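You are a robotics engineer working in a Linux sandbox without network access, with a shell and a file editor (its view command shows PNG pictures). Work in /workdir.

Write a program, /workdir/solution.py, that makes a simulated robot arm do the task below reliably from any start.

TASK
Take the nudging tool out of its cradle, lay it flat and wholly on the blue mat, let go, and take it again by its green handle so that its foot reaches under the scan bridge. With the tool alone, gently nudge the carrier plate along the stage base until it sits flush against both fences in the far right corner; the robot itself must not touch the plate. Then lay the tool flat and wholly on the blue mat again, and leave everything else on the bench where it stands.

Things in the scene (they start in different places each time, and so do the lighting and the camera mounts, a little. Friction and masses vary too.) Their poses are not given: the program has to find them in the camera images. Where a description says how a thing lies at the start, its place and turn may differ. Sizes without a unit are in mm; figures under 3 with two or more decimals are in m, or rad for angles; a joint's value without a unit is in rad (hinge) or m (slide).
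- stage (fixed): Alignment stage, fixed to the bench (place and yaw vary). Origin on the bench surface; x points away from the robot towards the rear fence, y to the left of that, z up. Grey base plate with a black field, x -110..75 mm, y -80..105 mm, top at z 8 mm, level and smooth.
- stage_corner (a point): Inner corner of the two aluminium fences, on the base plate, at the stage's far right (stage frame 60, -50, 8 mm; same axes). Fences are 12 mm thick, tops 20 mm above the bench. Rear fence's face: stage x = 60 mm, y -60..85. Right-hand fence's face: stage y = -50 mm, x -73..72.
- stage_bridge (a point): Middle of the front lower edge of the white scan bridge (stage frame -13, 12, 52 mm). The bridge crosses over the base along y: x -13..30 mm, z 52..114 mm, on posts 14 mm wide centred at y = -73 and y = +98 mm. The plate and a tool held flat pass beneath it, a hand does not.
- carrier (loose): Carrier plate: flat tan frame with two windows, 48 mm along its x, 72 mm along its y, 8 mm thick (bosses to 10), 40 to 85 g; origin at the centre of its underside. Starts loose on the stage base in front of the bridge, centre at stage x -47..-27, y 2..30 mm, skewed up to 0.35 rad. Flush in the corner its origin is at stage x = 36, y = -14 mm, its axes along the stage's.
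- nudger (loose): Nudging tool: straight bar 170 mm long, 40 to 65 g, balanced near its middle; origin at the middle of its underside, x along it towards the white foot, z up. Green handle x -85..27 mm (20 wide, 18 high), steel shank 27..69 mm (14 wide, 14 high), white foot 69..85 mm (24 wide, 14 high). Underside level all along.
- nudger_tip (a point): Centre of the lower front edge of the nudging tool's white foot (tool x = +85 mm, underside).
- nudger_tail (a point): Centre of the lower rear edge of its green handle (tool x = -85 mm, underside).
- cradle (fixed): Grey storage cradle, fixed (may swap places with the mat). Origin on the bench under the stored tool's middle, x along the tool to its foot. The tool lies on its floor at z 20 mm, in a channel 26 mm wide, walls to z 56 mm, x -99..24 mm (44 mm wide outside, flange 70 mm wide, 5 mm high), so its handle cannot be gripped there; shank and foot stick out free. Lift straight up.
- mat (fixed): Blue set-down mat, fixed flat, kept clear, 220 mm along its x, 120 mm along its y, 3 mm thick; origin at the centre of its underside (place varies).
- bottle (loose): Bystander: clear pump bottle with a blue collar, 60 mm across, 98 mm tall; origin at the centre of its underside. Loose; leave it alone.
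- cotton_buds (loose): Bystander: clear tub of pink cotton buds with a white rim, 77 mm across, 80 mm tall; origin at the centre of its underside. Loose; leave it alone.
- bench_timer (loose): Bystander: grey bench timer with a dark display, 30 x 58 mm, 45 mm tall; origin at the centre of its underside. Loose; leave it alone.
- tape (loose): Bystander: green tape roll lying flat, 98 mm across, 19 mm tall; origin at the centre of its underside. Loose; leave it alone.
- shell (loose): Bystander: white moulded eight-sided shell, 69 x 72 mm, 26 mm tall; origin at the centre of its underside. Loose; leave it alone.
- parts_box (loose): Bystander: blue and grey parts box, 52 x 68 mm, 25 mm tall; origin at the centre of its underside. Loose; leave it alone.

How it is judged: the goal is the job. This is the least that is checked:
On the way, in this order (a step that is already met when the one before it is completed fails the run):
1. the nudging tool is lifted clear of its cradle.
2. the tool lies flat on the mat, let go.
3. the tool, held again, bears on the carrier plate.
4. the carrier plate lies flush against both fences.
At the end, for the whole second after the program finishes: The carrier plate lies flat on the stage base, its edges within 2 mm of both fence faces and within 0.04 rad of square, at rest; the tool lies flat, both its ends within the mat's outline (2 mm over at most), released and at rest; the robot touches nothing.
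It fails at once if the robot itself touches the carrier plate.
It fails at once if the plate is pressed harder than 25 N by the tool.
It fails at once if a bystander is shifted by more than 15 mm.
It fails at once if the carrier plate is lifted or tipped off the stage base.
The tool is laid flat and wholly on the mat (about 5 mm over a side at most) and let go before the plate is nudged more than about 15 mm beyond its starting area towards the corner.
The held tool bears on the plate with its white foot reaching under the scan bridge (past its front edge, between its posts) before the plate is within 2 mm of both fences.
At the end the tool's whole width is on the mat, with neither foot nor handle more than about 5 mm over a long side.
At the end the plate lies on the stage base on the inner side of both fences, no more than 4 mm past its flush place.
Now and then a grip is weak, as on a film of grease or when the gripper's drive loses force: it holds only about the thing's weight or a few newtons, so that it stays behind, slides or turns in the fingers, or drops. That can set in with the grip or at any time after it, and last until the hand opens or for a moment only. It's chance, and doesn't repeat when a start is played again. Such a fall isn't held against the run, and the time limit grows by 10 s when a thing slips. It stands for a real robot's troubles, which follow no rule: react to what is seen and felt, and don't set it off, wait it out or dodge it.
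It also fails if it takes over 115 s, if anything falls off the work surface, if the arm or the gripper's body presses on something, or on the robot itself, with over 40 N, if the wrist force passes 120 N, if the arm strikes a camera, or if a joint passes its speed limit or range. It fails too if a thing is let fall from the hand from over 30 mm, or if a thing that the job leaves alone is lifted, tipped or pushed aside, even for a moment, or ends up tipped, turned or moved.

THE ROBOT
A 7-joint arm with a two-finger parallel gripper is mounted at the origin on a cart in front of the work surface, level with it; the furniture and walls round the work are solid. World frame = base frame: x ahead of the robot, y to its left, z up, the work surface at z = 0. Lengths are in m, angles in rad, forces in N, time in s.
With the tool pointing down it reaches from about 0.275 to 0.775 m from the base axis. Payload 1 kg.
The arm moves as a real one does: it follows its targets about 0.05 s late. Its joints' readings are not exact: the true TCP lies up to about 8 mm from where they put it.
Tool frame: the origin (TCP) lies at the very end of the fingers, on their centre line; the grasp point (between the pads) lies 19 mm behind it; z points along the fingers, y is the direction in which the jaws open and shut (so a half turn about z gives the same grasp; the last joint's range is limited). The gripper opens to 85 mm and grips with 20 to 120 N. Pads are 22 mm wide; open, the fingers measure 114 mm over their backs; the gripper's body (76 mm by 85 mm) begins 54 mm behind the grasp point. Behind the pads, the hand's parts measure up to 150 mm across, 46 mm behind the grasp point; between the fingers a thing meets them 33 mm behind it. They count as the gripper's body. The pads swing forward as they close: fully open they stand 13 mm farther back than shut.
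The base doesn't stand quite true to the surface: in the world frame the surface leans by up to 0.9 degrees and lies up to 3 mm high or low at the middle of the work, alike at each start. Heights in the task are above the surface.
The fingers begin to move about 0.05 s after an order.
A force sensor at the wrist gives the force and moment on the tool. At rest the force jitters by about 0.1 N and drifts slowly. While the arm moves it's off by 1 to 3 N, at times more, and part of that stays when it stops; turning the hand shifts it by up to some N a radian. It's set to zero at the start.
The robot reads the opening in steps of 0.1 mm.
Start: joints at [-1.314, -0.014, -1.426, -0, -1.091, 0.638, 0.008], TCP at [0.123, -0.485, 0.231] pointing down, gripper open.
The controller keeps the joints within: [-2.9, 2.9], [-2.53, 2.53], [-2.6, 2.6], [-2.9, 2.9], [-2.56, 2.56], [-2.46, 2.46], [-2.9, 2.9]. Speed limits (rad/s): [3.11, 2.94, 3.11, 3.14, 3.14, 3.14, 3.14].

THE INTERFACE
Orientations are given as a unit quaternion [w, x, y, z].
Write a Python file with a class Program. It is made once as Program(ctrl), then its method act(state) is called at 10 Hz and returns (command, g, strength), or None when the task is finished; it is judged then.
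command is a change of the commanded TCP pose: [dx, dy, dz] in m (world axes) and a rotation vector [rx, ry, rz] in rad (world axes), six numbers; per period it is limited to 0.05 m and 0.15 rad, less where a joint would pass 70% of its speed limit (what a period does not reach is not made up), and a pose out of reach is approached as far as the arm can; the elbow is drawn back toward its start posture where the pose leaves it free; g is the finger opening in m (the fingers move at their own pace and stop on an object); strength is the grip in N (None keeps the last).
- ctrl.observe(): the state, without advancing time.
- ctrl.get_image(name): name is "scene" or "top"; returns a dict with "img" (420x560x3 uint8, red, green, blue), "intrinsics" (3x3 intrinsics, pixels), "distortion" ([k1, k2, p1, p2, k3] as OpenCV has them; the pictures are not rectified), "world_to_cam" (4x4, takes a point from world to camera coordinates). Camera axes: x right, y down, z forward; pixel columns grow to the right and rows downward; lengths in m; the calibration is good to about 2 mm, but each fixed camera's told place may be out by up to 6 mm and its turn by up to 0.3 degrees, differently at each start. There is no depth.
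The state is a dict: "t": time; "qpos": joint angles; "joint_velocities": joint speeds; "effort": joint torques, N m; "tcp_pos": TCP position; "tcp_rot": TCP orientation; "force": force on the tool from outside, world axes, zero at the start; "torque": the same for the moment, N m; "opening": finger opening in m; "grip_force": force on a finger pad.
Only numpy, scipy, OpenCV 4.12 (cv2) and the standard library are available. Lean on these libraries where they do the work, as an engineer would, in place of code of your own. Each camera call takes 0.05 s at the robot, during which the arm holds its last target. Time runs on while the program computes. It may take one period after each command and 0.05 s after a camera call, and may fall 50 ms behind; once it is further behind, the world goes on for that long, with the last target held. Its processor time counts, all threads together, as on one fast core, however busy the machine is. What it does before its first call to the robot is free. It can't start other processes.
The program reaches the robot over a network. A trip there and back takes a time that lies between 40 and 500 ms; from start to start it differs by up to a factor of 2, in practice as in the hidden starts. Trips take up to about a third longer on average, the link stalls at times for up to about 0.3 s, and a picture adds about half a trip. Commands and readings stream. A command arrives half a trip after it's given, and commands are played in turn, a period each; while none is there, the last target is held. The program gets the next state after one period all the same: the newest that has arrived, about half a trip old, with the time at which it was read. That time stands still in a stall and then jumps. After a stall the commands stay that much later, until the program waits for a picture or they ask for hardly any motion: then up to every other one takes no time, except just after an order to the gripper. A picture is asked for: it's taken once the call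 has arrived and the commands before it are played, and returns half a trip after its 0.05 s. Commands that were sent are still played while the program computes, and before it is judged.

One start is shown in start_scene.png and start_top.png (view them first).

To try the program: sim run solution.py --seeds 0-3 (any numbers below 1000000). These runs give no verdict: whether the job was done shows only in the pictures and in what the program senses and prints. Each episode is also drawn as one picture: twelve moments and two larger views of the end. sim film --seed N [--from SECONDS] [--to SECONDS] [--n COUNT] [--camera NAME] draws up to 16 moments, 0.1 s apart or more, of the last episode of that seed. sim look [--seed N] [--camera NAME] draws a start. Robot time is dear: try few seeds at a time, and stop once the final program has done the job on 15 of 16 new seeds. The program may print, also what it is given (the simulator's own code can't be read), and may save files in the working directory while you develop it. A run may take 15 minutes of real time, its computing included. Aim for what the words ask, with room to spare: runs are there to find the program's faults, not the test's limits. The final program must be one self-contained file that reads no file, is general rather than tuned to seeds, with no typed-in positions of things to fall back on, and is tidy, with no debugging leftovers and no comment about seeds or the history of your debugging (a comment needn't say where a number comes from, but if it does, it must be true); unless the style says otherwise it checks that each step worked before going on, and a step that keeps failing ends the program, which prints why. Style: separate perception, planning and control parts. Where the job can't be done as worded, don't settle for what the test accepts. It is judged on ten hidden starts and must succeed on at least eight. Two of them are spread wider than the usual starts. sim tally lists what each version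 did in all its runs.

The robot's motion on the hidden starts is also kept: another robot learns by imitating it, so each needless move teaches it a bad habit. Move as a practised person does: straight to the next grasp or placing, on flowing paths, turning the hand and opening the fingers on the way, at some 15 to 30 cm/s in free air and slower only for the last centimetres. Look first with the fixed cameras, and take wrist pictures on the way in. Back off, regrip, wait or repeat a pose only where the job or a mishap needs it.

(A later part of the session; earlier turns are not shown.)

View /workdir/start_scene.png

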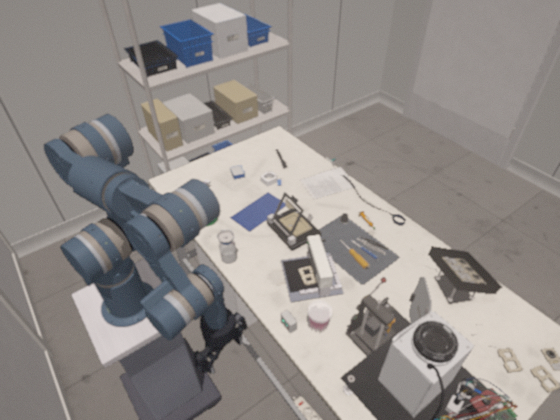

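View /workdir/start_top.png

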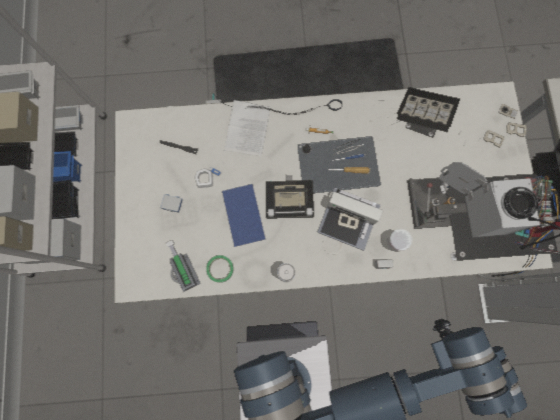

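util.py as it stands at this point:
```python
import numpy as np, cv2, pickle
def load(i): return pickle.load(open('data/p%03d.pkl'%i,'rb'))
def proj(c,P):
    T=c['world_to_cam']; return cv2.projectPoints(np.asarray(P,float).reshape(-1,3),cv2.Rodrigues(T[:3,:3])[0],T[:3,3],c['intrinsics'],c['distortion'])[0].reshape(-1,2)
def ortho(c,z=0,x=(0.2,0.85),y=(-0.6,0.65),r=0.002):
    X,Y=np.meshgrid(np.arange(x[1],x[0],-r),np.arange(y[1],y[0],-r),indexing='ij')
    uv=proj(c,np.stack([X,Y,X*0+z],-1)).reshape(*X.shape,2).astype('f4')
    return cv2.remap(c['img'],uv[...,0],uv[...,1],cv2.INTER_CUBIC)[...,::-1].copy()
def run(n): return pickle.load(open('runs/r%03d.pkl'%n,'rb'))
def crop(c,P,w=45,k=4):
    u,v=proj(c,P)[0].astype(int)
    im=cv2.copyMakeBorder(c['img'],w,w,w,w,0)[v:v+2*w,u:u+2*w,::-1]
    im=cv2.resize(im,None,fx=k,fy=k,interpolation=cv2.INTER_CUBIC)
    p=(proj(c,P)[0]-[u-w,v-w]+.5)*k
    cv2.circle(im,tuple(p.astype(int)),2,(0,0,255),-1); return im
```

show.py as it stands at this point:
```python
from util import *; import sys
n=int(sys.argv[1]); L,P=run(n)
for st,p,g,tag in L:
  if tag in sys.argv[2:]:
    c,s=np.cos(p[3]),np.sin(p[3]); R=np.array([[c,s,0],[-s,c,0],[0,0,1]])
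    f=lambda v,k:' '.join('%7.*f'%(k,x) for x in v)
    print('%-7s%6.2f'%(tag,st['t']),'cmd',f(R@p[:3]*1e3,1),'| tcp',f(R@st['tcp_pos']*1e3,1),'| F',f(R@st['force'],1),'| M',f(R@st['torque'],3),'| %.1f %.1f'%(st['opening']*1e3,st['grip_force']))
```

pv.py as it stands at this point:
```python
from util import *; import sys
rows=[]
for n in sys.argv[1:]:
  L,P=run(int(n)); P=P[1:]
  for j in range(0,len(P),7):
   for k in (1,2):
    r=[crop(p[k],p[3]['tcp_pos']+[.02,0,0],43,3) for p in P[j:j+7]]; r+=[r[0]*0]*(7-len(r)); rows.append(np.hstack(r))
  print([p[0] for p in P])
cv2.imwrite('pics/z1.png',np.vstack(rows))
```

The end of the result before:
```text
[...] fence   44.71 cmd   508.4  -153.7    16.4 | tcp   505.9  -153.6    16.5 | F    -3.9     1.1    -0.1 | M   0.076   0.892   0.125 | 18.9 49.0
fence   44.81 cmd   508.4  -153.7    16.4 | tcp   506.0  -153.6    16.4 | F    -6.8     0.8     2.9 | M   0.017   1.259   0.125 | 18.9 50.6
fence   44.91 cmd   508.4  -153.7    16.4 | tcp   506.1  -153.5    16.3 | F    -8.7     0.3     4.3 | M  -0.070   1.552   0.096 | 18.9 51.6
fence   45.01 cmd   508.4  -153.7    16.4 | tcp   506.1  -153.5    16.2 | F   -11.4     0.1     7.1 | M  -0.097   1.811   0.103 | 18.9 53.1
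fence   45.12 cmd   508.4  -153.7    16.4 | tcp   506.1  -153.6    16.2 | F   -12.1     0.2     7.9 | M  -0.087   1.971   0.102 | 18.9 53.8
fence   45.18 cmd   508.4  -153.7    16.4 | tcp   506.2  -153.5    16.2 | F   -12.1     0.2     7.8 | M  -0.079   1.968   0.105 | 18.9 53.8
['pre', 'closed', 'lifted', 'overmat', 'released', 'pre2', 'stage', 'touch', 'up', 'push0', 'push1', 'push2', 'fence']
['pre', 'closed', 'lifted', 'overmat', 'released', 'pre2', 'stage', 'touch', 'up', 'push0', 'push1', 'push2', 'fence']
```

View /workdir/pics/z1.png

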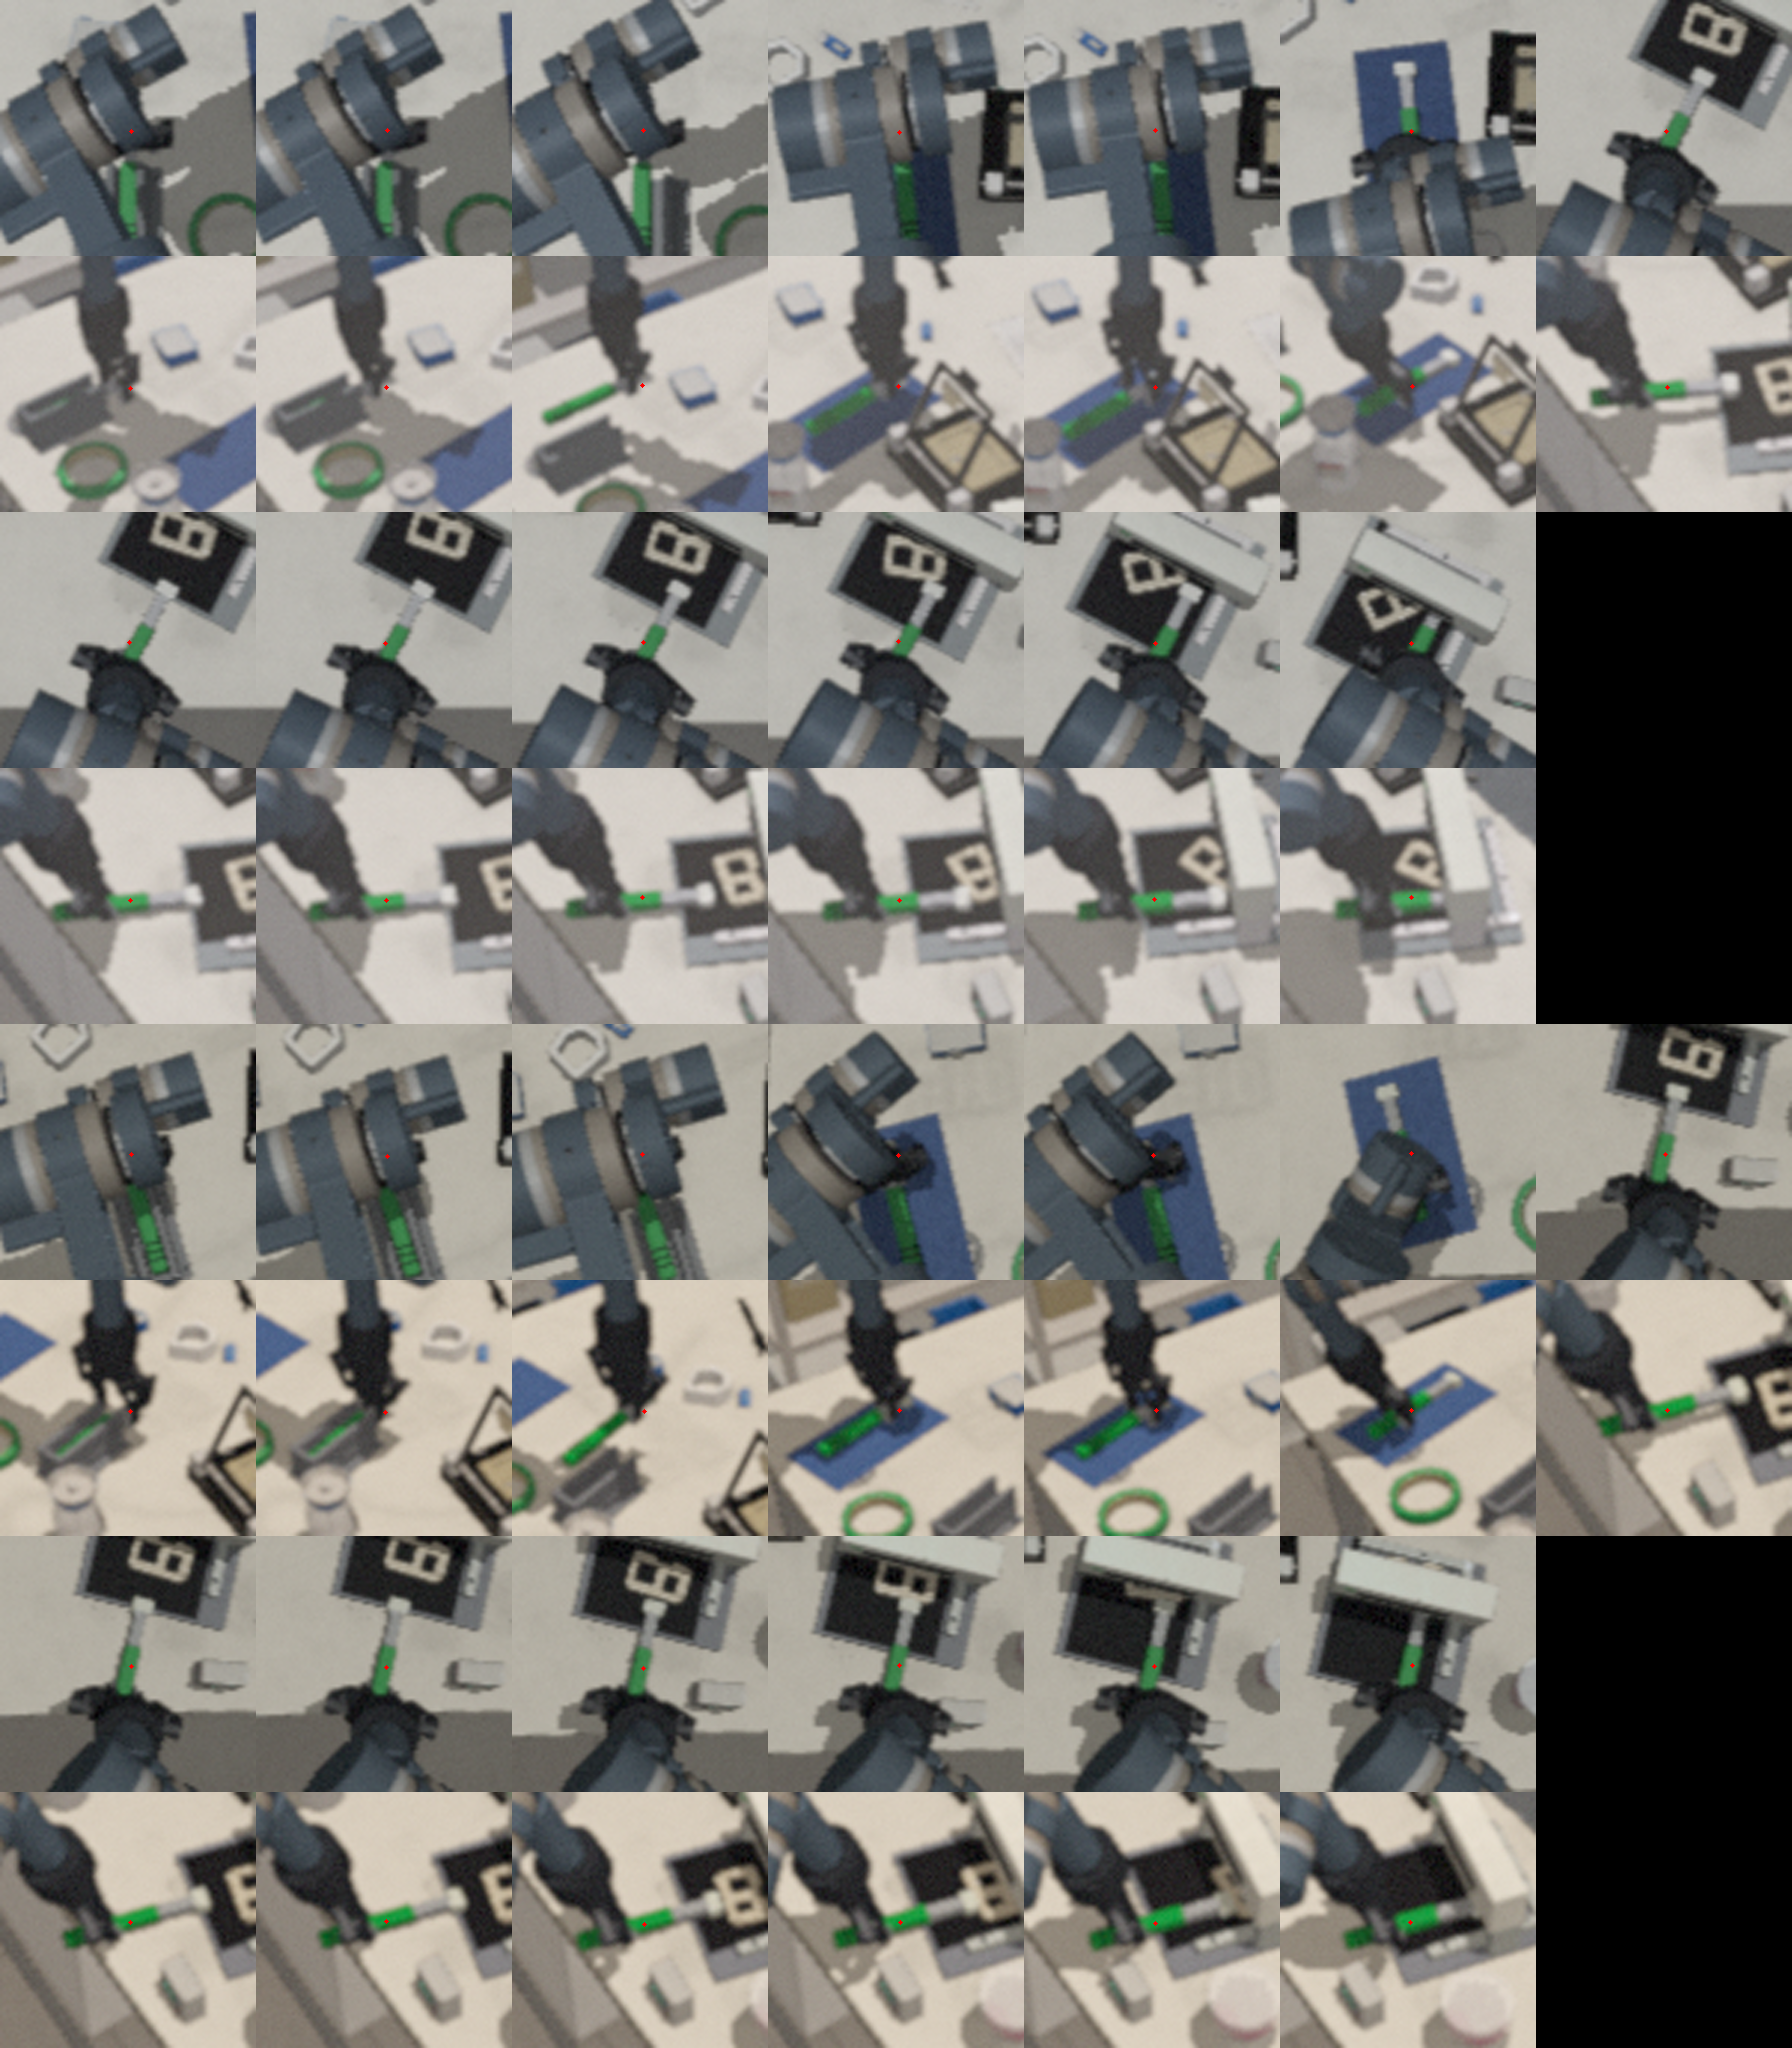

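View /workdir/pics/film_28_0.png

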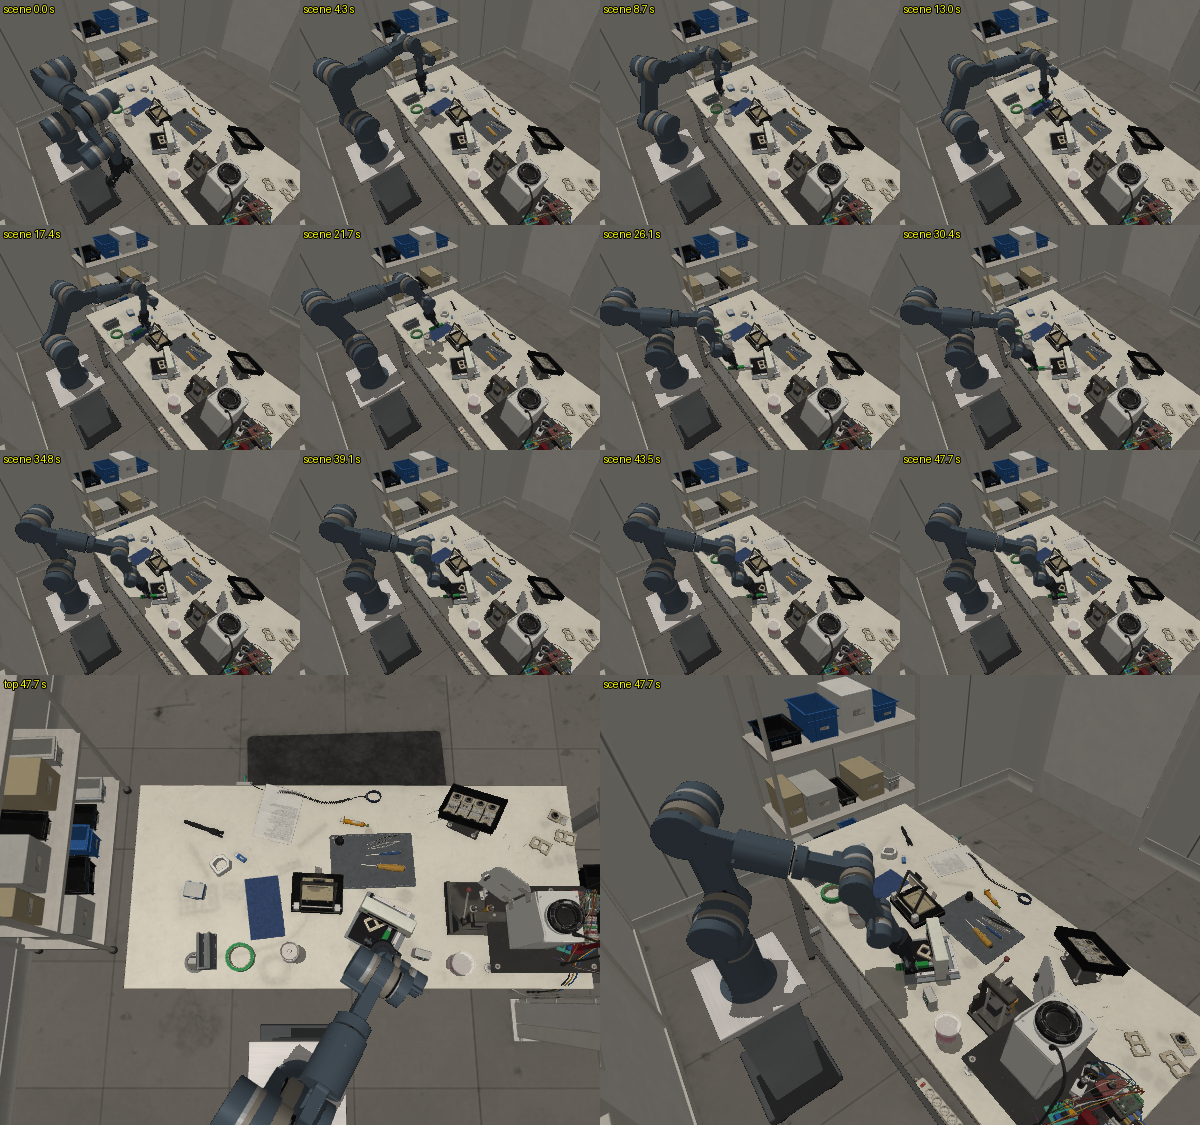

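```bash
cd /workdir; cat > p1.py <<'E'
"""Nudge the carrier plate into the stage's corner with the nudging tool.

Three parts: perception (model fits in the two fixed cameras), planning (grips, paths and
the pushes) and control (the arm's motions and the job's sequence, with its checks).

A pose is [x, y, z, yaw, pitch] in m and rad; positive pitch is nose down. A hand pose of
pitch 0 points straight down, with the jaws closing across its heading.
"""
from collections import deque, namedtuple
from functools import cached_property
from itertools import combinations, product

import cv2
import numpy as np
from scipy.spatial.transform import Rotation

MM = 1e-3
PERIOD = 0.1

# Shapes in their own frames, mm: (x0, x1, y0, y1, z0, z1).
HANDLE = (-85, 27, -10, 10, 0, 18)
SHANK = (27, 69, -7, 7, 0, 14)
FOOT = (69, 85, -12, 12, 0, 14)
PLATE = (-24, 24, -36, 36, 0, 8)
MAT = (-110, 110, -60, 60, 0, 3)
BASE = (-110, 75, -80, 105, 0, 8)
BRIDGE = (-13, 30, -80, 105, 52, 114)
REAR_FENCE_X, RIGHT_FENCE_Y, LEFT_POST_Y = 60, -50, 91
CRADLE_FLOOR, CRADLE_TOP = 20, 56
TIP, BASE_TOP, MAT_TOP = FOOT[1], BASE[5], MAT[5]


def axes(pose):
    cy, sy, cp, sp = np.cos(pose[3]), np.sin(pose[3]), np.cos(pose[4]), np.sin(pose[4])
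    return np.array([[cy * cp, -sy, cy * sp], [sy * cp, cy, sy * sp], [-sp, 0, cp]])


def to_world(pose, points):
    return np.asarray(points) * MM @ axes(pose).T + pose[:3]


def to_local(pose, points):
    return (np.asarray(points) - pose[:3]) @ axes(pose) / MM


def place(frame, x=0.0, y=0.0, z=0.0, yaw=0.0, pitch=0.0):
    """The pose at (x, y, z) mm in a frame, turned by yaw and pitch."""
    return np.r_[to_world(frame, [x, y, z]), frame[3] + yaw, frame[4] + pitch]


def at_height(pose, z):
    return np.r_[pose[:2], z, pose[3:]]


def wrap(angle):
    return (angle + np.pi) % (2 * np.pi) - np.pi


def corners(box):
    return np.array(list(product(box[0:2], box[2:4], box[4:6])), float)


# ---------------------------------------------------------------------------- perception

class View:
    """One picture, its camera model and the colour channels that things are found in."""

    def __init__(self, shot, shift=(0, 0, 0)):
        self.rgb = cv2.split(shot["img"].astype(np.float32))
        self.matrix, self.distortion = np.array(shot["intrinsics"]), np.array(shot["distortion"])
        self.extrinsics = np.array(shot["world_to_cam"])
        self.shift = np.array(shift, float)  # where this camera sees a thing, less where it is

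    @property
    def eye(self):
        return -self.extrinsics[:3, :3].T @ self.extrinsics[:3, 3] - self.shift

    @cached_property
    def grey(self):
        return sum(self.rgb) / 3

    @cached_property
    def log_grey(self):
        return 100 * np.log(self.grey + 20)

    @cached_property
    def green(self):
        r, g, b = self.rgb
        return g - (r + b) / 2

    @cached_property
    def blue(self):
        r, g, b = self.rgb
        return 200 * (b - r) / (b + r + 20)

    @cached_property
    def is_green(self):
        r, g, b = self.rgb
        return np.clip((g - np.maximum(r, b)) / (self.grey + 20) * 8 - 0.4, 0, 1)

    @cached_property
    def is_blue(self):
        r, g, b = self.rgb
        return np.clip((b - np.maximum(r, g)) / (self.grey + 20) * 8 - 0.6, 0, 1)

    def project(self, points):
        cam = (points + self.shift) @ self.extrinsics[:3, :3].T + self.extrinsics[:3, 3]
        x, y = cam[..., 0] / cam[..., 2], cam[..., 1] / cam[..., 2]
        k1, k2, p1, p2, k3 = self.distortion
        r2 = x * x + y * y
        radial = 1 + r2 * (k1 + r2 * (k2 + r2 * k3))
        bent = np.stack([x * radial + 2 * p1 * x * y + p2 * (r2 + 2 * x * x),
                         y * radial + 2 * p2 * x * y + p1 * (r2 + 2 * y * y)], -1)
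        return bent * np.diag(self.matrix)[:2] + self.matrix[:2, 2]

    def sample(self, channel, pixels):
        return cv2.remap(getattr(self, channel), pixels.astype(np.float32), None,
                         cv2.INTER_CUBIC, borderMode=cv2.BORDER_REPLICATE)

    def hidden_by(self, frame, box, points, margin=3):
        """Which world points lie behind a box."""
        start = to_local(frame, points)
        ray = to_local(frame, self.eye) - start
        a = (np.array(box[0::2]) - margin - start) / ray
        b = (np.array(box[1::2]) + margin - start) / ray
        return np.minimum(a, b).max(1).clip(0) < np.maximum(a, b).min(1)


def edge(a, b, bright):
    """Samples along a model edge, as rows of point (mm), direction and brighter side."""
    a, b = np.array(a, float), np.array(b, float)
    length = np.linalg.norm(b - a)
    points = np.linspace(a, b, max(2, int(length / 3) + 1))
    return np.hstack([points, np.tile(np.r_[(b - a) / length, bright], (len(points), 1))])


def silhouette(view, pose, box, trim=3):
    """The edges that outline a bright box in a view, corners left out."""
    eye, limits, edges = to_local(pose, view.eye), np.reshape(box, (3, 2)), []
    for (i, j), (si, sj) in product(combinations(range(3), 2), product((0, 1), repeat=2)):
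        if ((eye[i] > limits[i, si]) == si) != ((eye[j] > limits[j, sj]) == sj):
            k, ends, inward = 3 - i - j, np.zeros((2, 3)), np.zeros(3)
            if limits[k, 1] - limits[k, 0] > 2 * trim + 2:
                ends[:, i], ends[:, j], ends[:, k] = limits[i, si], limits[j, sj], limits[k] + [trim, -trim]
                inward[[i, j]] = 1 - 2 * si, 1 - 2 * sj
                edges.append(edge(*ends, inward))
    return np.vstack(edges)


ON_SURFACE = (0.05, 0.05, 1e-6, 0.5, 1e-6)


def fit_edges(terms, guess, spread=ON_SURFACE, reaches=(3, 2, 1.25, 1.25)):
    """Move a pose until the model's edges lie on the pictures' edges.

    terms are (view, channel, edges); spread is how far each part of the pose may be from the
    guess; reaches are the search widths in pixels. Returns the pose and the share of edge
    samples that were found where the model puts them.
    """
    pose, prior = np.array(guess, float), np.diag(1 / np.square(spread))
    for reach in reaches:
        steps = np.arange(-reach - 0.5, reach + 0.51, 0.25)
        rows = []
        for view, channel, edges in terms:
            def pixels(p, nudge=0):
                return view.project(to_world(p, edges[:, :3] + nudge))
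            here = pixels(pose)
            normal = (pixels(pose, edges[:, 3:6]) - here)[:, ::-1] * [1, -1]
            normal /= np.linalg.norm(normal, axis=1, keepdims=True)
            normal *= np.sign((normal * (pixels(pose, edges[:, 6:]) - here)).sum(1, keepdims=True))
            profile = view.sample(channel, here[:, None] + normal[:, None] * steps[:, None])
            rise = (profile[:, 4:] - profile[:, :-4]).clip(0)
            peak = rise.max(1)
            crest = (rise - 0.6 * peak[:, None]).clip(0)
            offset = crest @ steps[2:-2] / (crest.sum(1) + 1e-9)
            slopes = [((pixels(pose + d) - here) * normal).sum(1) / 1e-4 for d in np.eye(5) * 1e-4]
            rows.append(np.column_stack([offset, (peak / 4 - 1).clip(0, 1), *slopes]))
        rows = np.vstack(rows)
        offset, clear, jacobian = rows[:, 0], rows[:, 1], rows[:, 2:]
        weight = clear
        for _ in range(4):
            weighted = jacobian.T * weight / 0.5 ** 2
            step = np.linalg.solve(weighted @ jacobian + prior, weighted @ offset + prior @ (guess - pose))
            miss = offset - jacobian @ step
            weight = clear / (1 + (miss / (0.3 * reach)) ** 2)
        pose += step
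    return pose, np.mean((clear > 0.5) & (np.abs(miss) < 0.6))


class Finder:
    """Coarse search of the arm's work area for a pattern of bright and dark boxes."""

    CELL = 4
    GRID = np.stack(np.meshgrid(np.arange(200, 850, CELL), np.arange(-650, 700, CELL), indexing="ij"), -1) * MM

    def __init__(self, channel, height, boxes, yaws):
        self.channel, self.height, self.yaws, self.kernels = channel, height * MM, yaws, []
        half = int(max(np.hypot(max(-b[0], b[1]), max(-b[2], b[3])) for b in boxes) / self.CELL) + 1
        x, y = np.mgrid[-half:half + 1, -half:half + 1] * self.CELL
        for yaw in yaws:
            u, v = x * np.cos(yaw) + y * np.sin(yaw), y * np.cos(yaw) - x * np.sin(yaw)
            kernel = 0
            for x0, x1, y0, y1, value in boxes:
                inside = np.minimum.reduce([u - x0, x1 - u, v - y0, y1 - v])
                mask = np.clip(inside / self.CELL + 0.5, 0, 1)
                kernel = kernel + value * mask / mask.sum()
            self.kernels.append(kernel.astype(np.float32))

    def best(self, view, count=1):
        """The best matches as (score, pose on the bench)."""
        points = np.dstack([self.GRID, np.full(self.GRID.shape[:2], self.height)])
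        plan = view.sample(self.channel, view.project(points))
        scores = np.array([cv2.filter2D(plan, -1, kernel) for kernel in self.kernels])
        top, found = scores.max(0), []
        for _ in range(count):
            i, j = np.unravel_index(top.argmax(), top.shape)
            found.append((top[i, j], np.r_[self.GRID[i, j], 0, self.yaws[scores[:, i, j].argmax()], 0]))
            cv2.circle(top, (int(j), int(i)), 12, -1e9, -1)
        return found


STAGE_FINDER = Finder("log_grey", BASE_TOP, [
    (-102, -76, -42, 92, -2), (-76, -15, 72, 92, -1), (-76, -15, -43, -32, -1),  # black field
    (-130, -108, -70, 100, 1), (-100, -20, -78, -46, 1), (-100, -20, 97, 115, 1),  # around it
    (-57, -17, -15, 45, 0.7), (15, 50, -60, 90, 0.3)], np.arange(-1.3, 0.7, 0.08))  # plate, bridge
MAT_FINDER = Finder("is_blue", MAT_TOP, [(*MAT[:4], 1)], np.arange(-1.5, 1.6, 0.13))
HANDLE_FINDER = Finder("is_green", 30, [
    (-56, 56, -8, 8, 1), (-66, 66, 16, 28, -1), (-66, 66, -28, -16, -1),
    (-72, -60, -10, 10, -0.2), (60, 72, -10, 10, -0.2)], np.arange(-1.5, 1.6, 0.1))

FIELD_EDGES = np.vstack([edge((-104, -40, 8), (-104, 90, 8), (-1, 0, 0)),
                         edge((-100, 94, 8), (-20, 94, 8), (0, 1, 0)),
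                         edge((-100, -44, 8), (-80, -44, 8), (0, -1, 0))])


def fit_stage(view, guess, reaches=(4, 3, 2)):
    """The black field's outline locks on; the base plate's outline then adds precision."""
    pose, _ = fit_edges([(view, "log_grey", FIELD_EDGES)], guess, reaches=reaches)
    rim = silhouette(view, pose, BASE)
    rim = rim[rim[:, 0] < -20] * [1, 1, 1, 1, 1, 1, -1, -1, -1]
    pose, _ = fit_edges([(view, "grey", FIELD_EDGES), (view, "grey", rim)], pose, reaches=(1, 1))
    return pose, fit_edges([(view, "grey", FIELD_EDGES)], pose, reaches=(1,))[1]


def fit_mat(view, guess):
    return fit_edges([(view, "blue", silhouette(view, guess, MAT))], guess, reaches=(6, 4, 2, 1.5))


def fit_plate(view, stage):
    """Search the stage's open part for the plate, then fit its outline where that shows."""
    frame = np.array([(x, y, 8) for x in range(-21, 22, 6) for y in range(-33, 34, 6)
                      if abs(y) > 30 or abs(y + 2) < 4 or x < -16 or x > 14 and abs(y) > 12])
    around = np.array([(x, y, 4) for x in range(-30, 31, 6) for y in range(-42, 43, 6)
                       if abs(x) == 30 or abs(y) == 42]
                      + [(x, y, 4) for x in (-7, 0, 6) for y in (10, 16, 22)]
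                      + [(x, y, 4) for x in (-8, 0) for y in (-13, -19)])
    x, y = np.meshgrid(np.arange(-112, -3, 3), np.arange(-50, 98, 3), indexing="ij")
    plan = view.sample("log_grey", view.project(to_world(stage, np.dstack([x, y, np.full_like(x, 14)]))))
    plan = (plan - np.percentile(plan, 25) - 25).clip(0, 50).astype(np.float32)
    plan[(x < -100) | (y < -40) | (y > 90)] = 0
    best = (-np.inf, None)
    for yaw in np.arange(-1.2, 1.21, 0.1):
        kernel = np.zeros((39, 39), np.float32)
        for points, value in ((frame, 1), (around, -1)):
            cells = np.round(points @ axes([0, 0, 0, yaw, 0]).T / 3).astype(int) + 19
            np.add.at(kernel, (cells[:, 0], cells[:, 1]), value)
        score = cv2.filter2D(plan, -1, kernel, borderType=cv2.BORDER_CONSTANT)
        i = np.unravel_index(score.argmax(), score.shape)
        if score[i] > best[0]:
            best = (score[i], place(stage, x[i], y[i], BASE_TOP, yaw))
    edges = silhouette(view, best[1], PLATE, trim=7)
    notch = (edges[:, 0] > 20) & (np.abs(edges[:, 1]) < 14)
    shown = ~notch & ~view.hidden_by(stage, BRIDGE, to_world(best[1], edges[:, :3]))
    pose, support = fit_edges([(view, "grey", edges[shown])], best[1], reaches=(2, 1.5, 1.25))
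    return pose, support if shown.mean() > 0.3 else 0.0


def match_handle(view, guesses, reach=9):
    """Of several tool poses, the one that best covers green after a shift of a few pixels.

    Returns the score and that pose, shifted mostly sideways.
    """
    best = (-np.inf, None)
    for guess in guesses:
        outline = view.project(to_world(guess, corners(HANDLE)))
        origin = np.floor(outline.min(0)) - 4
        size = (np.ceil(outline.max(0)) + 5 - origin).astype(int)
        body = np.zeros(size[::-1], np.float32)
        cv2.fillConvexPoly(body, cv2.convexHull(np.int32((outline - origin) * 16)), 1, shift=4)
        ring = cv2.dilate(body, np.ones((7, 7))) - cv2.dilate(body, np.ones((3, 3)))
        window = cv2.getRectSubPix(view.is_green, (size + 2 * reach).tolist(), (origin + (size - 1) / 2).tolist())
        score = cv2.matchTemplate(window, body / body.sum() - 2 * ring / ring.sum(), cv2.TM_CCORR)
        _, peak, _, cell = cv2.minMaxLoc(score)
        if peak > best[0]:
            best = (peak, guess, np.array(cell) - reach)
    peak, guess, shift = best
    freedom = np.diag([1, 1, 0.4])
    slopes = (view.project(guess[:3] + freedom * MM) - view.project(guess[:3])).T
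    return peak, guess + np.r_[freedom @ np.linalg.pinv(slopes) @ shift * MM, 0, 0]


def tool_terms(views, pose, with_foot):
    terms = [(view, "green", silhouette(view, pose, HANDLE)) for view in views]
    if with_foot:  # the white and steel parts show only against a dark ground
        for view in views:
            foot, shank = silhouette(view, pose, FOOT), silhouette(view, pose, SHANK, trim=5)
            terms.append((view, "grey", np.vstack([foot[foot[:, 0] > FOOT[0]], shank[shank[:, 3] > 0]])))
    return terms
E
cat > t2.py <<'E'
from util import *; from p1 import *; import time
np.set_printoptions(suppress=True,linewidth=200,precision=3)
acc=0
for i in range(24):
    d=load(i); t=time.time(); v=View(d['top'][0]); s=View(d['scene'][0])
    q,f=max([fit_stage(v,p) for _,p in STAGE_FINDER.best(v,3)],key=lambda a:a[1])
    q2,f2=fit_stage(s,q,(7,5,3,2))
    sm,m=MAT_FINDER.best(v)[0]; m,fm=fit_mat(v,m)
    sh,h=HANDLE_FINDER.best(v)[0]; h=place(h,29,0,20); h,fh=fit_edges([(v,'green',silhouette(v,h,HANDLE[:4]+(17,18)))],h)
    p,fp=fit_plate(v,q); t=time.time()-t
    p2,fp2=fit_plate(s,q2)
    print(i,'%.2f %.2f dyaw %.3f'%(f,f2,q2[3]-q[3]),'mat %.2f %.2f'%(sm,fm),'h %.2f %.2f'%(sh,fh),h[[0,1,3]],'plate %.2f %.2f'%(fp,fp2),to_local(q,p[:3])[:2].round(1),round(p[3]-q[3],2),(to_local(q2,p2[:3])-to_local(q,p[:3]))[:2].round(1),round(p2[3]-p[3],3),round(t,2))
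    X,Y=np.meshgrid(np.arange(-110,110,.25),np.arange(40,-40,-.25))
    acc=acc+cv2.remap(d['top'][0]['img'],v.project(to_world(h,np.dstack([X,Y,X*0+18]))).astype('f4'),None,cv2.INTER_CUBIC)/24.
cv2.imwrite('pics/z1.png',acc[...,::-1].astype('u1'))
print(acc[150:170,::8,1].mean(0).round())
for n in (2,3):
  L,P=run(n); v,s=View(P[0][1]),View(P[0][2])
  q,f=max([fit_stage(v,p) for _,p in STAGE_FINDER.best(v,3)],key=lambda a:a[1]); q2,f2=fit_stage(s,q,(7,5,3,2))
  sh=q2[:3]-q[:3]; print(sh)
  for p in P[7:]:
    v,s=View(p[1]),View(p[2],sh); hand=np.r_[p[3]['tcp_pos'],p[4][3],0]; g=place(hand,20,0,-8)
    sc,t=match_handle(s,[g])
    t,f=fit_edges(tool_terms([v,s],t,p[0] not in('push2','fence')),t,(.02,.02,.01,.05,.05))
    pl,fp=fit_plate(v,q)
    print(p[0],'%.2f %.2f'%(sc,f),'tip',to_local(q,to_world(t,[85,0,0])).round(1),'tcp',to_local(q,hand[:3]).round(1),(t-g)[3:],'plate',to_local(q,pl[:3])[:2].round(1),round(pl[3]-q[3],2),round(fp,2))
E
python3 t2.py; python3 show.py 3 shift close2
```

View /workdir/pics/z1.png

```text
0 1.00 1.00 dyaw -0.021 mat 0.93 0.29 h 0.98 0.98 [0.489 0.317 0.045] plate 1.00 0.98 [-30.1  27.8] 0.17 [-2.9  3.7] -0.014 0.33
1 1.00 1.00 dyaw -0.007 mat 0.94 0.56 h 1.01 0.99 [0.527 0.154 0.294] plate 0.98 0.96 [-39.9  13.4] -0.06 [-3.   1.9] -0.007 0.31
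2 1.00 1.00 dyaw -0.014 mat 0.96 0.62 h 0.97 0.73 [0.531 0.35  0.111] plate 1.00 0.94 [-34.9  23. ] -0.31 [-4.   5.4] 0.014 0.3
3 1.00 1.00 dyaw -0.012 mat 0.95 0.33 h 0.99 0.95 [0.44  0.38  0.276] plate 1.00 0.89 [-43.8  13.4] -0.24 [-3.6  3.8] -0.001 0.29
4 1.00 1.00 dyaw -0.007 mat 0.96 0.35 h 0.99 0.99 [0.451 0.363 0.148] plate 1.00 0.83 [-45.   11.9] -0.33 [-4.   4.1] 0.026 0.28
5 1.00 1.00 dyaw -0.002 mat 0.96 0.32 h 0.98 0.95 [0.585 0.171 0.264] plate 1.00 0.94 [-34.   12.4] -0.24 [-3.   3.3] 0.034 0.3
6 1.00 1.00 dyaw -0.012 mat 0.96 0.95 h 0.99 0.98 [0.517 0.361 0.44 ] plate 1.00 1.00 [-25.3  19.1] -0.12 [-3.3  3.6] -0.007 0.3
7 1.00 1.00 dyaw -0.009 mat 0.96 0.54 h 1.02 1.00 [0.568 0.142 0.171] plate 0.98 1.00 [-39.7  25.7] 0.23 [-2.1  2.9] -0.018 0.31
8 1.00 1.00 dyaw -0.002 mat 0.94 0.55 h 0.97 0.98 [0.474 0.367 0.171] plate 0.98 1.00 [-28.4  12.3] -0.1 [-2.3  2.9] 0.002 0.3
9 1.00 1.00 dyaw -0.016 mat 0.96 0.38 h 1.01 0.99 [0.617 0.116 0.115] plate 0.98 0.96 [-30.3  20.4] -0.2 [-4.2  3.6] 0.031 0.29
10 1.00 0.97 dyaw -0.007 mat 0.95 0.92 h 0.99 1.00 [0.599 0.145 0.196] plate 0.96 0.98 [-35.9   5. ] 0.23 [-1.2  2.3] -0.016 0.29
11 1.00 1.00 dyaw -0.018 mat 0.95 0.60 h 1.01 1.00 [0.557 0.085 0.292] plate 1.00 0.87 [-43.1  28.8] -0.27 [-3.6  5.1] 0.007 0.3
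12 1.00 1.00 dyaw -0.016 mat 0.96 0.58 h 1.00 1.00 [0.615 0.118 0.091] plate 0.98 0.83 [-41.3  28. ] -0.02 [-4.7  3.8] 0.018 0.3
13 1.00 1.00 dyaw -0.020 mat 0.95 0.82 h 0.99 1.00 [0.617 0.159 0.411] plate 0.96 0.85 [-44.2  27.6] -0.36 [-4.4  4.8] 0.01 0.3
14 1.00 0.94 dyaw -0.004 mat 0.95 0.55 h 1.02 1.00 [0.508 0.108 0.081] plate 1.00 1.00 [-33.3  16.5] 0.15 [-1.2  2.7] -0.022 0.29
15 1.00 1.00 dyaw -0.015 mat 0.96 0.88 h 1.00 1.00 [0.569 0.133 0.428] plate 0.92 0.92 [-33.9   5.7] -0.11 [-5.3  3.6] -0.008 0.31
16 1.00 1.00 dyaw -0.020 mat 0.95 0.38 h 1.01 1.00 [0.577 0.079 0.373] plate 1.00 0.96 [-33.    1.9] 0.25 [-3.9  3.7] -0.039 0.3
17 1.00 1.00 dyaw -0.024 mat 0.92 0.72 h 1.00 1.00 [0.614 0.094 0.314] plate 0.94 0.96 [-41.1  12.3] 0.08 [-4.8  3.6] -0.005 0.3
18 1.00 1.00 dyaw -0.008 mat 0.95 0.47 h 0.99 1.00 [0.548 0.103 0.377] plate 1.00 1.00 [-27.3  17.8] 0.06 [-2.5  2.8] -0.007 0.3
19 1.00 1.00 dyaw -0.026 mat 0.95 0.68 h 0.99 0.94 [0.484 0.365 0.169] plate 0.94 0.76 [-37.6   3.2] 0.35 [-3.7  2.2] -0.035 0.29
20 1.00 1.00 dyaw -0.011 mat 0.96 0.79 h 1.00 0.98 [0.559 0.155 0.242] plate 1.00 0.91 [-39.8  21.5] 0.02 [-4.   2.7] 0.01 0.29
21 1.00 1.00 dyaw -0.008 mat 0.94 0.94 h 0.97 0.95 [0.487 0.425 0.349] plate 0.94 0.88 [-33.   28.2] -0.3 [-4.3  5.2] 0.05 0.31
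22 1.00 0.95 dyaw 0.004 mat 0.95 0.71 h 1.00 0.99 [0.609 0.169 0.196] plate 1.00 0.96 [-33.7  25.9] -0.22 [-2.2  2.6] 0.017 0.32
23 1.00 1.00 dyaw -0.007 mat 0.96 0.41 h 1.00 1.00 [0.574 0.099 0.293] plate 1.00 1.00 [-29.   3.] 0.01 [-2.   2.9] 0.001 0.32
[161. 154. 137. 109.  81.  68.  75.  95. 112. 115. 106.  94.  90. 100. 120. 135. 140. 140. 136. 124. 108. 106. 122. 133. 125. 109. 109. 123. 133. 125. 110. 109. 125. 137. 140. 139. 139. 139. 138.
 138. 138. 138. 138. 138. 138. 138. 139. 139. 139. 138. 138. 138. 138. 138. 138. 138. 138. 137. 137. 137. 137. 138. 138. 138. 138. 138. 138. 136. 134. 139. 149. 155. 156. 156. 157. 157. 157. 157.
 157. 157. 157. 156. 156. 156. 156. 156. 156. 156. 157. 160. 166. 175. 179. 180. 180. 180. 179. 175. 170. 170. 172. 173. 174. 174. 174. 174. 174. 174. 174. 174.]
[-0.003  0.001 -0.   ]
stage 0.34 0.28 tip [-87.9  16.5  46. ] tcp [-189.    15.9   40.8] [-0.01  -0.035] plate [-30.2  28. ] 0.17 1.0
touch 0.38 0.29 tip [-96.6  16.5  22.1] tcp [-198.1   15.7   13.3] [-0.01  -0.095] plate [-30.2  27.8] 0.17 1.0
up 0.38 0.31 tip [-96.7  16.7  22.7] tcp [-198.7   15.7   13.8] [-0.011 -0.093] plate [-30.2  27.9] 0.17 1.0
push0 0.39 0.33 tip [-70.1   4.   16.9] tcp [-171.3    3.6   17.5] [-0.013 -0.04 ] plate [-30.2  28. ] 0.17 1.0
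push1 0.44 0.43 tip [-43.2  -7.9  15.1] tcp [-143.6   -8.2   17.5] [-0.011 -0.023] plate [-24.1  28.4] 0.37 0.98
push2 0.47 0.38 tip [-16.7 -19.6  12.9] tcp [-116.   -19.9   17.5] [-0.009 -0.009] plate [-16.   31.6] 0.72 1.0
fence 0.51 0.40 tip [ 34.5 -23.4  18. ] tcp [-66.2 -19.9  17.6] [-0.055 -0.084] plate [-13.   32.6] 0.91 1.0
[ 0.009 -0.007 -0.   ]
stage 0.49 0.37 tip [-87.1  22.7  38.1] tcp [-188.7   14.6   40.9] [-0.001 -0.045] plate [-39.9  13.5] -0.06 0.94
touch 0.46 0.30 tip [-96.6  22.8  20.7] tcp [-198.1   14.3   12.6] [-0.001 -0.104] plate [-40.   13.4] -0.06 0.98
up 0.47 0.33 tip [-97.5  22.5  20.8] tcp [-198.7   14.7   13. ] [-0.019 -0.082] plate [-39.9  13.4] -0.06 1.0
push0 0.50 0.39 tip [-72.6  11.3  13.6] tcp [-171.2    2.5   16.9] [ 0.002 -0.035] plate [-39.5  13.4] -0.05 0.94
push1 0.53 0.42 tip [-38.6  -0.6  15.8] tcp [-143.4   -9.1   17. ] [-0.006 -0.072] plate [-25.4   9.8] -0.32 0.57
push2 0.62 0.41 tip [-16.7 -11.   13.2] tcp [-115.7  -20.7   17. ] [ 0.014 -0.032] plate [-35.3  10.5] -0.02 0.37
fence 0.63 0.39 tip [ 10.1 -11.2  12.4] tcp [-89.  -20.2  16.2] [ 0.01  -0.016] plate [-72.2  13.1] 0.04 0.5
shift   17.81 cmd   599.5   284.1    11.7 | tcp   601.0   283.2    11.3 | F     0.7     1.2     2.3 | M   0.099  -0.061   0.013 | 45.0 1.1
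shift   18.79 cmd   596.0   284.1    14.2 | tcp   601.0   283.2    11.3 | F     0.7     1.2     2.2 | M   0.095  -0.056   0.015 | 45.0 1.1
shift   18.88 cmd   590.1   284.1    18.4 | tcp   601.0   283.3    11.3 | F     1.5    -0.2     2.2 | M  -0.162  -0.208  -0.005 | 45.0 1.1
shift   18.99 cmd   583.6   284.1    22.8 | tcp   600.9   283.5    11.0 | F     2.4    -4.2    15.3 | M  -0.633  -0.349  -0.019 | 45.0 7.8
shift   19.10 cmd   576.2   284.1    25.6 | tcp   600.9   283.6    10.7 | F     3.6    -6.3    14.7 | M  -1.035  -0.551  -0.025 | 45.0 7.5
shift   19.19 cmd   567.7   284.1    26.3 | tcp   599.7   284.4    11.3 | F     3.5    -0.3     3.2 | M  -0.085  -0.535  -0.044 | 45.0 1.7
shift   19.25 cmd   558.5   284.1    24.8 | tcp   595.1   284.7    11.8 | F     1.7     0.7     0.3 | M   0.014  -0.007   0.024 | 45.0 0.0
shift   19.39 cmd   548.8   284.1    21.2 | tcp   582.4   284.2    16.5 | F     0.5    -0.2    -0.0 | M   0.004   0.066   0.021 | 45.0 0.0
shift   19.44 cmd   540.0   284.1    17.7 | tcp   578.9   284.4    18.8 | F     0.7     0.6     0.5 | M   0.020   0.076   0.012 | 45.0 0.0
shift   19.58 cmd   534.5   284.1    15.5 | tcp   568.1   284.7    22.4 | F     0.2     0.7     0.1 | M   0.013   0.113   0.021 | 45.0 0.0
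shift   19.69 cmd   532.7   284.1    14.8 | tcp   558.1   284.7    21.3 | F    -0.3     0.8     0.8 | M   0.011   0.134   0.018 | 45.0 0.0
close2  19.79 cmd   532.7   284.1    14.8 | tcp   548.2   284.5    18.0 | F     1.0    -0.1     0.4 | M   0.018   0.166   0.033 | 45.0 0.0
close2  20.72 cmd   532.7   284.1    14.8 | tcp   532.0   285.0    13.4 | F     4.6    -0.3     9.4 | M  -0.051  -1.092  -0.108 | 45.0 4.6
close2  20.82 cmd   532.7   284.1    14.8 | tcp   532.0   284.9    13.4 | F     4.6    -0.3     9.4 | M  -0.055  -1.102  -0.111 | 45.0 4.6
close2  20.95 cmd   532.7   284.1    14.8 | tcp   532.1   285.2    13.5 | F    -2.1     9.7    13.5 | M   1.835  -0.139   0.541 | 43.7 6.7
close2  21.05 cmd   532.7   284.1    14.8 | tcp   533.0   286.6    14.6 | F    -7.8    10.2    35.7 | M   1.754  -0.372   0.575 | 29.5 17.8
close2  21.16 cmd   532.7   284.1    14.8 | tcp   533.5   287.0    15.3 | F    -6.9     5.8    34.5 | M   0.990  -0.439   0.338 | 18.9 59.1
close2  21.24 cmd   532.7   284.1    14.8 | tcp   533.5   287.0    15.3 | F    -6.7     6.0    34.9 | M   1.032  -0.455   0.347 | 18.9 59.8
close2  21.32 cmd   532.7   284.1    14.8 | tcp   533.5   286.9    15.3 | F    -7.4     5.6    35.1 | M   0.968  -0.379   0.339 | 18.9 59.9
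close2  21.43 cmd   532.7   284.1    14.8 | tcp   533.5   286.9    15.3 | F    -7.6     5.5    35.1 | M   0.915  -0.336   0.314 | 18.9 59.8
close2  21.54 cmd   532.7   284.1    14.8 | tcp   533.5   286.9    15.3 | F    -8.4     5.0    35.1 | M   0.826  -0.186   0.294 | 18.9 60.3
```

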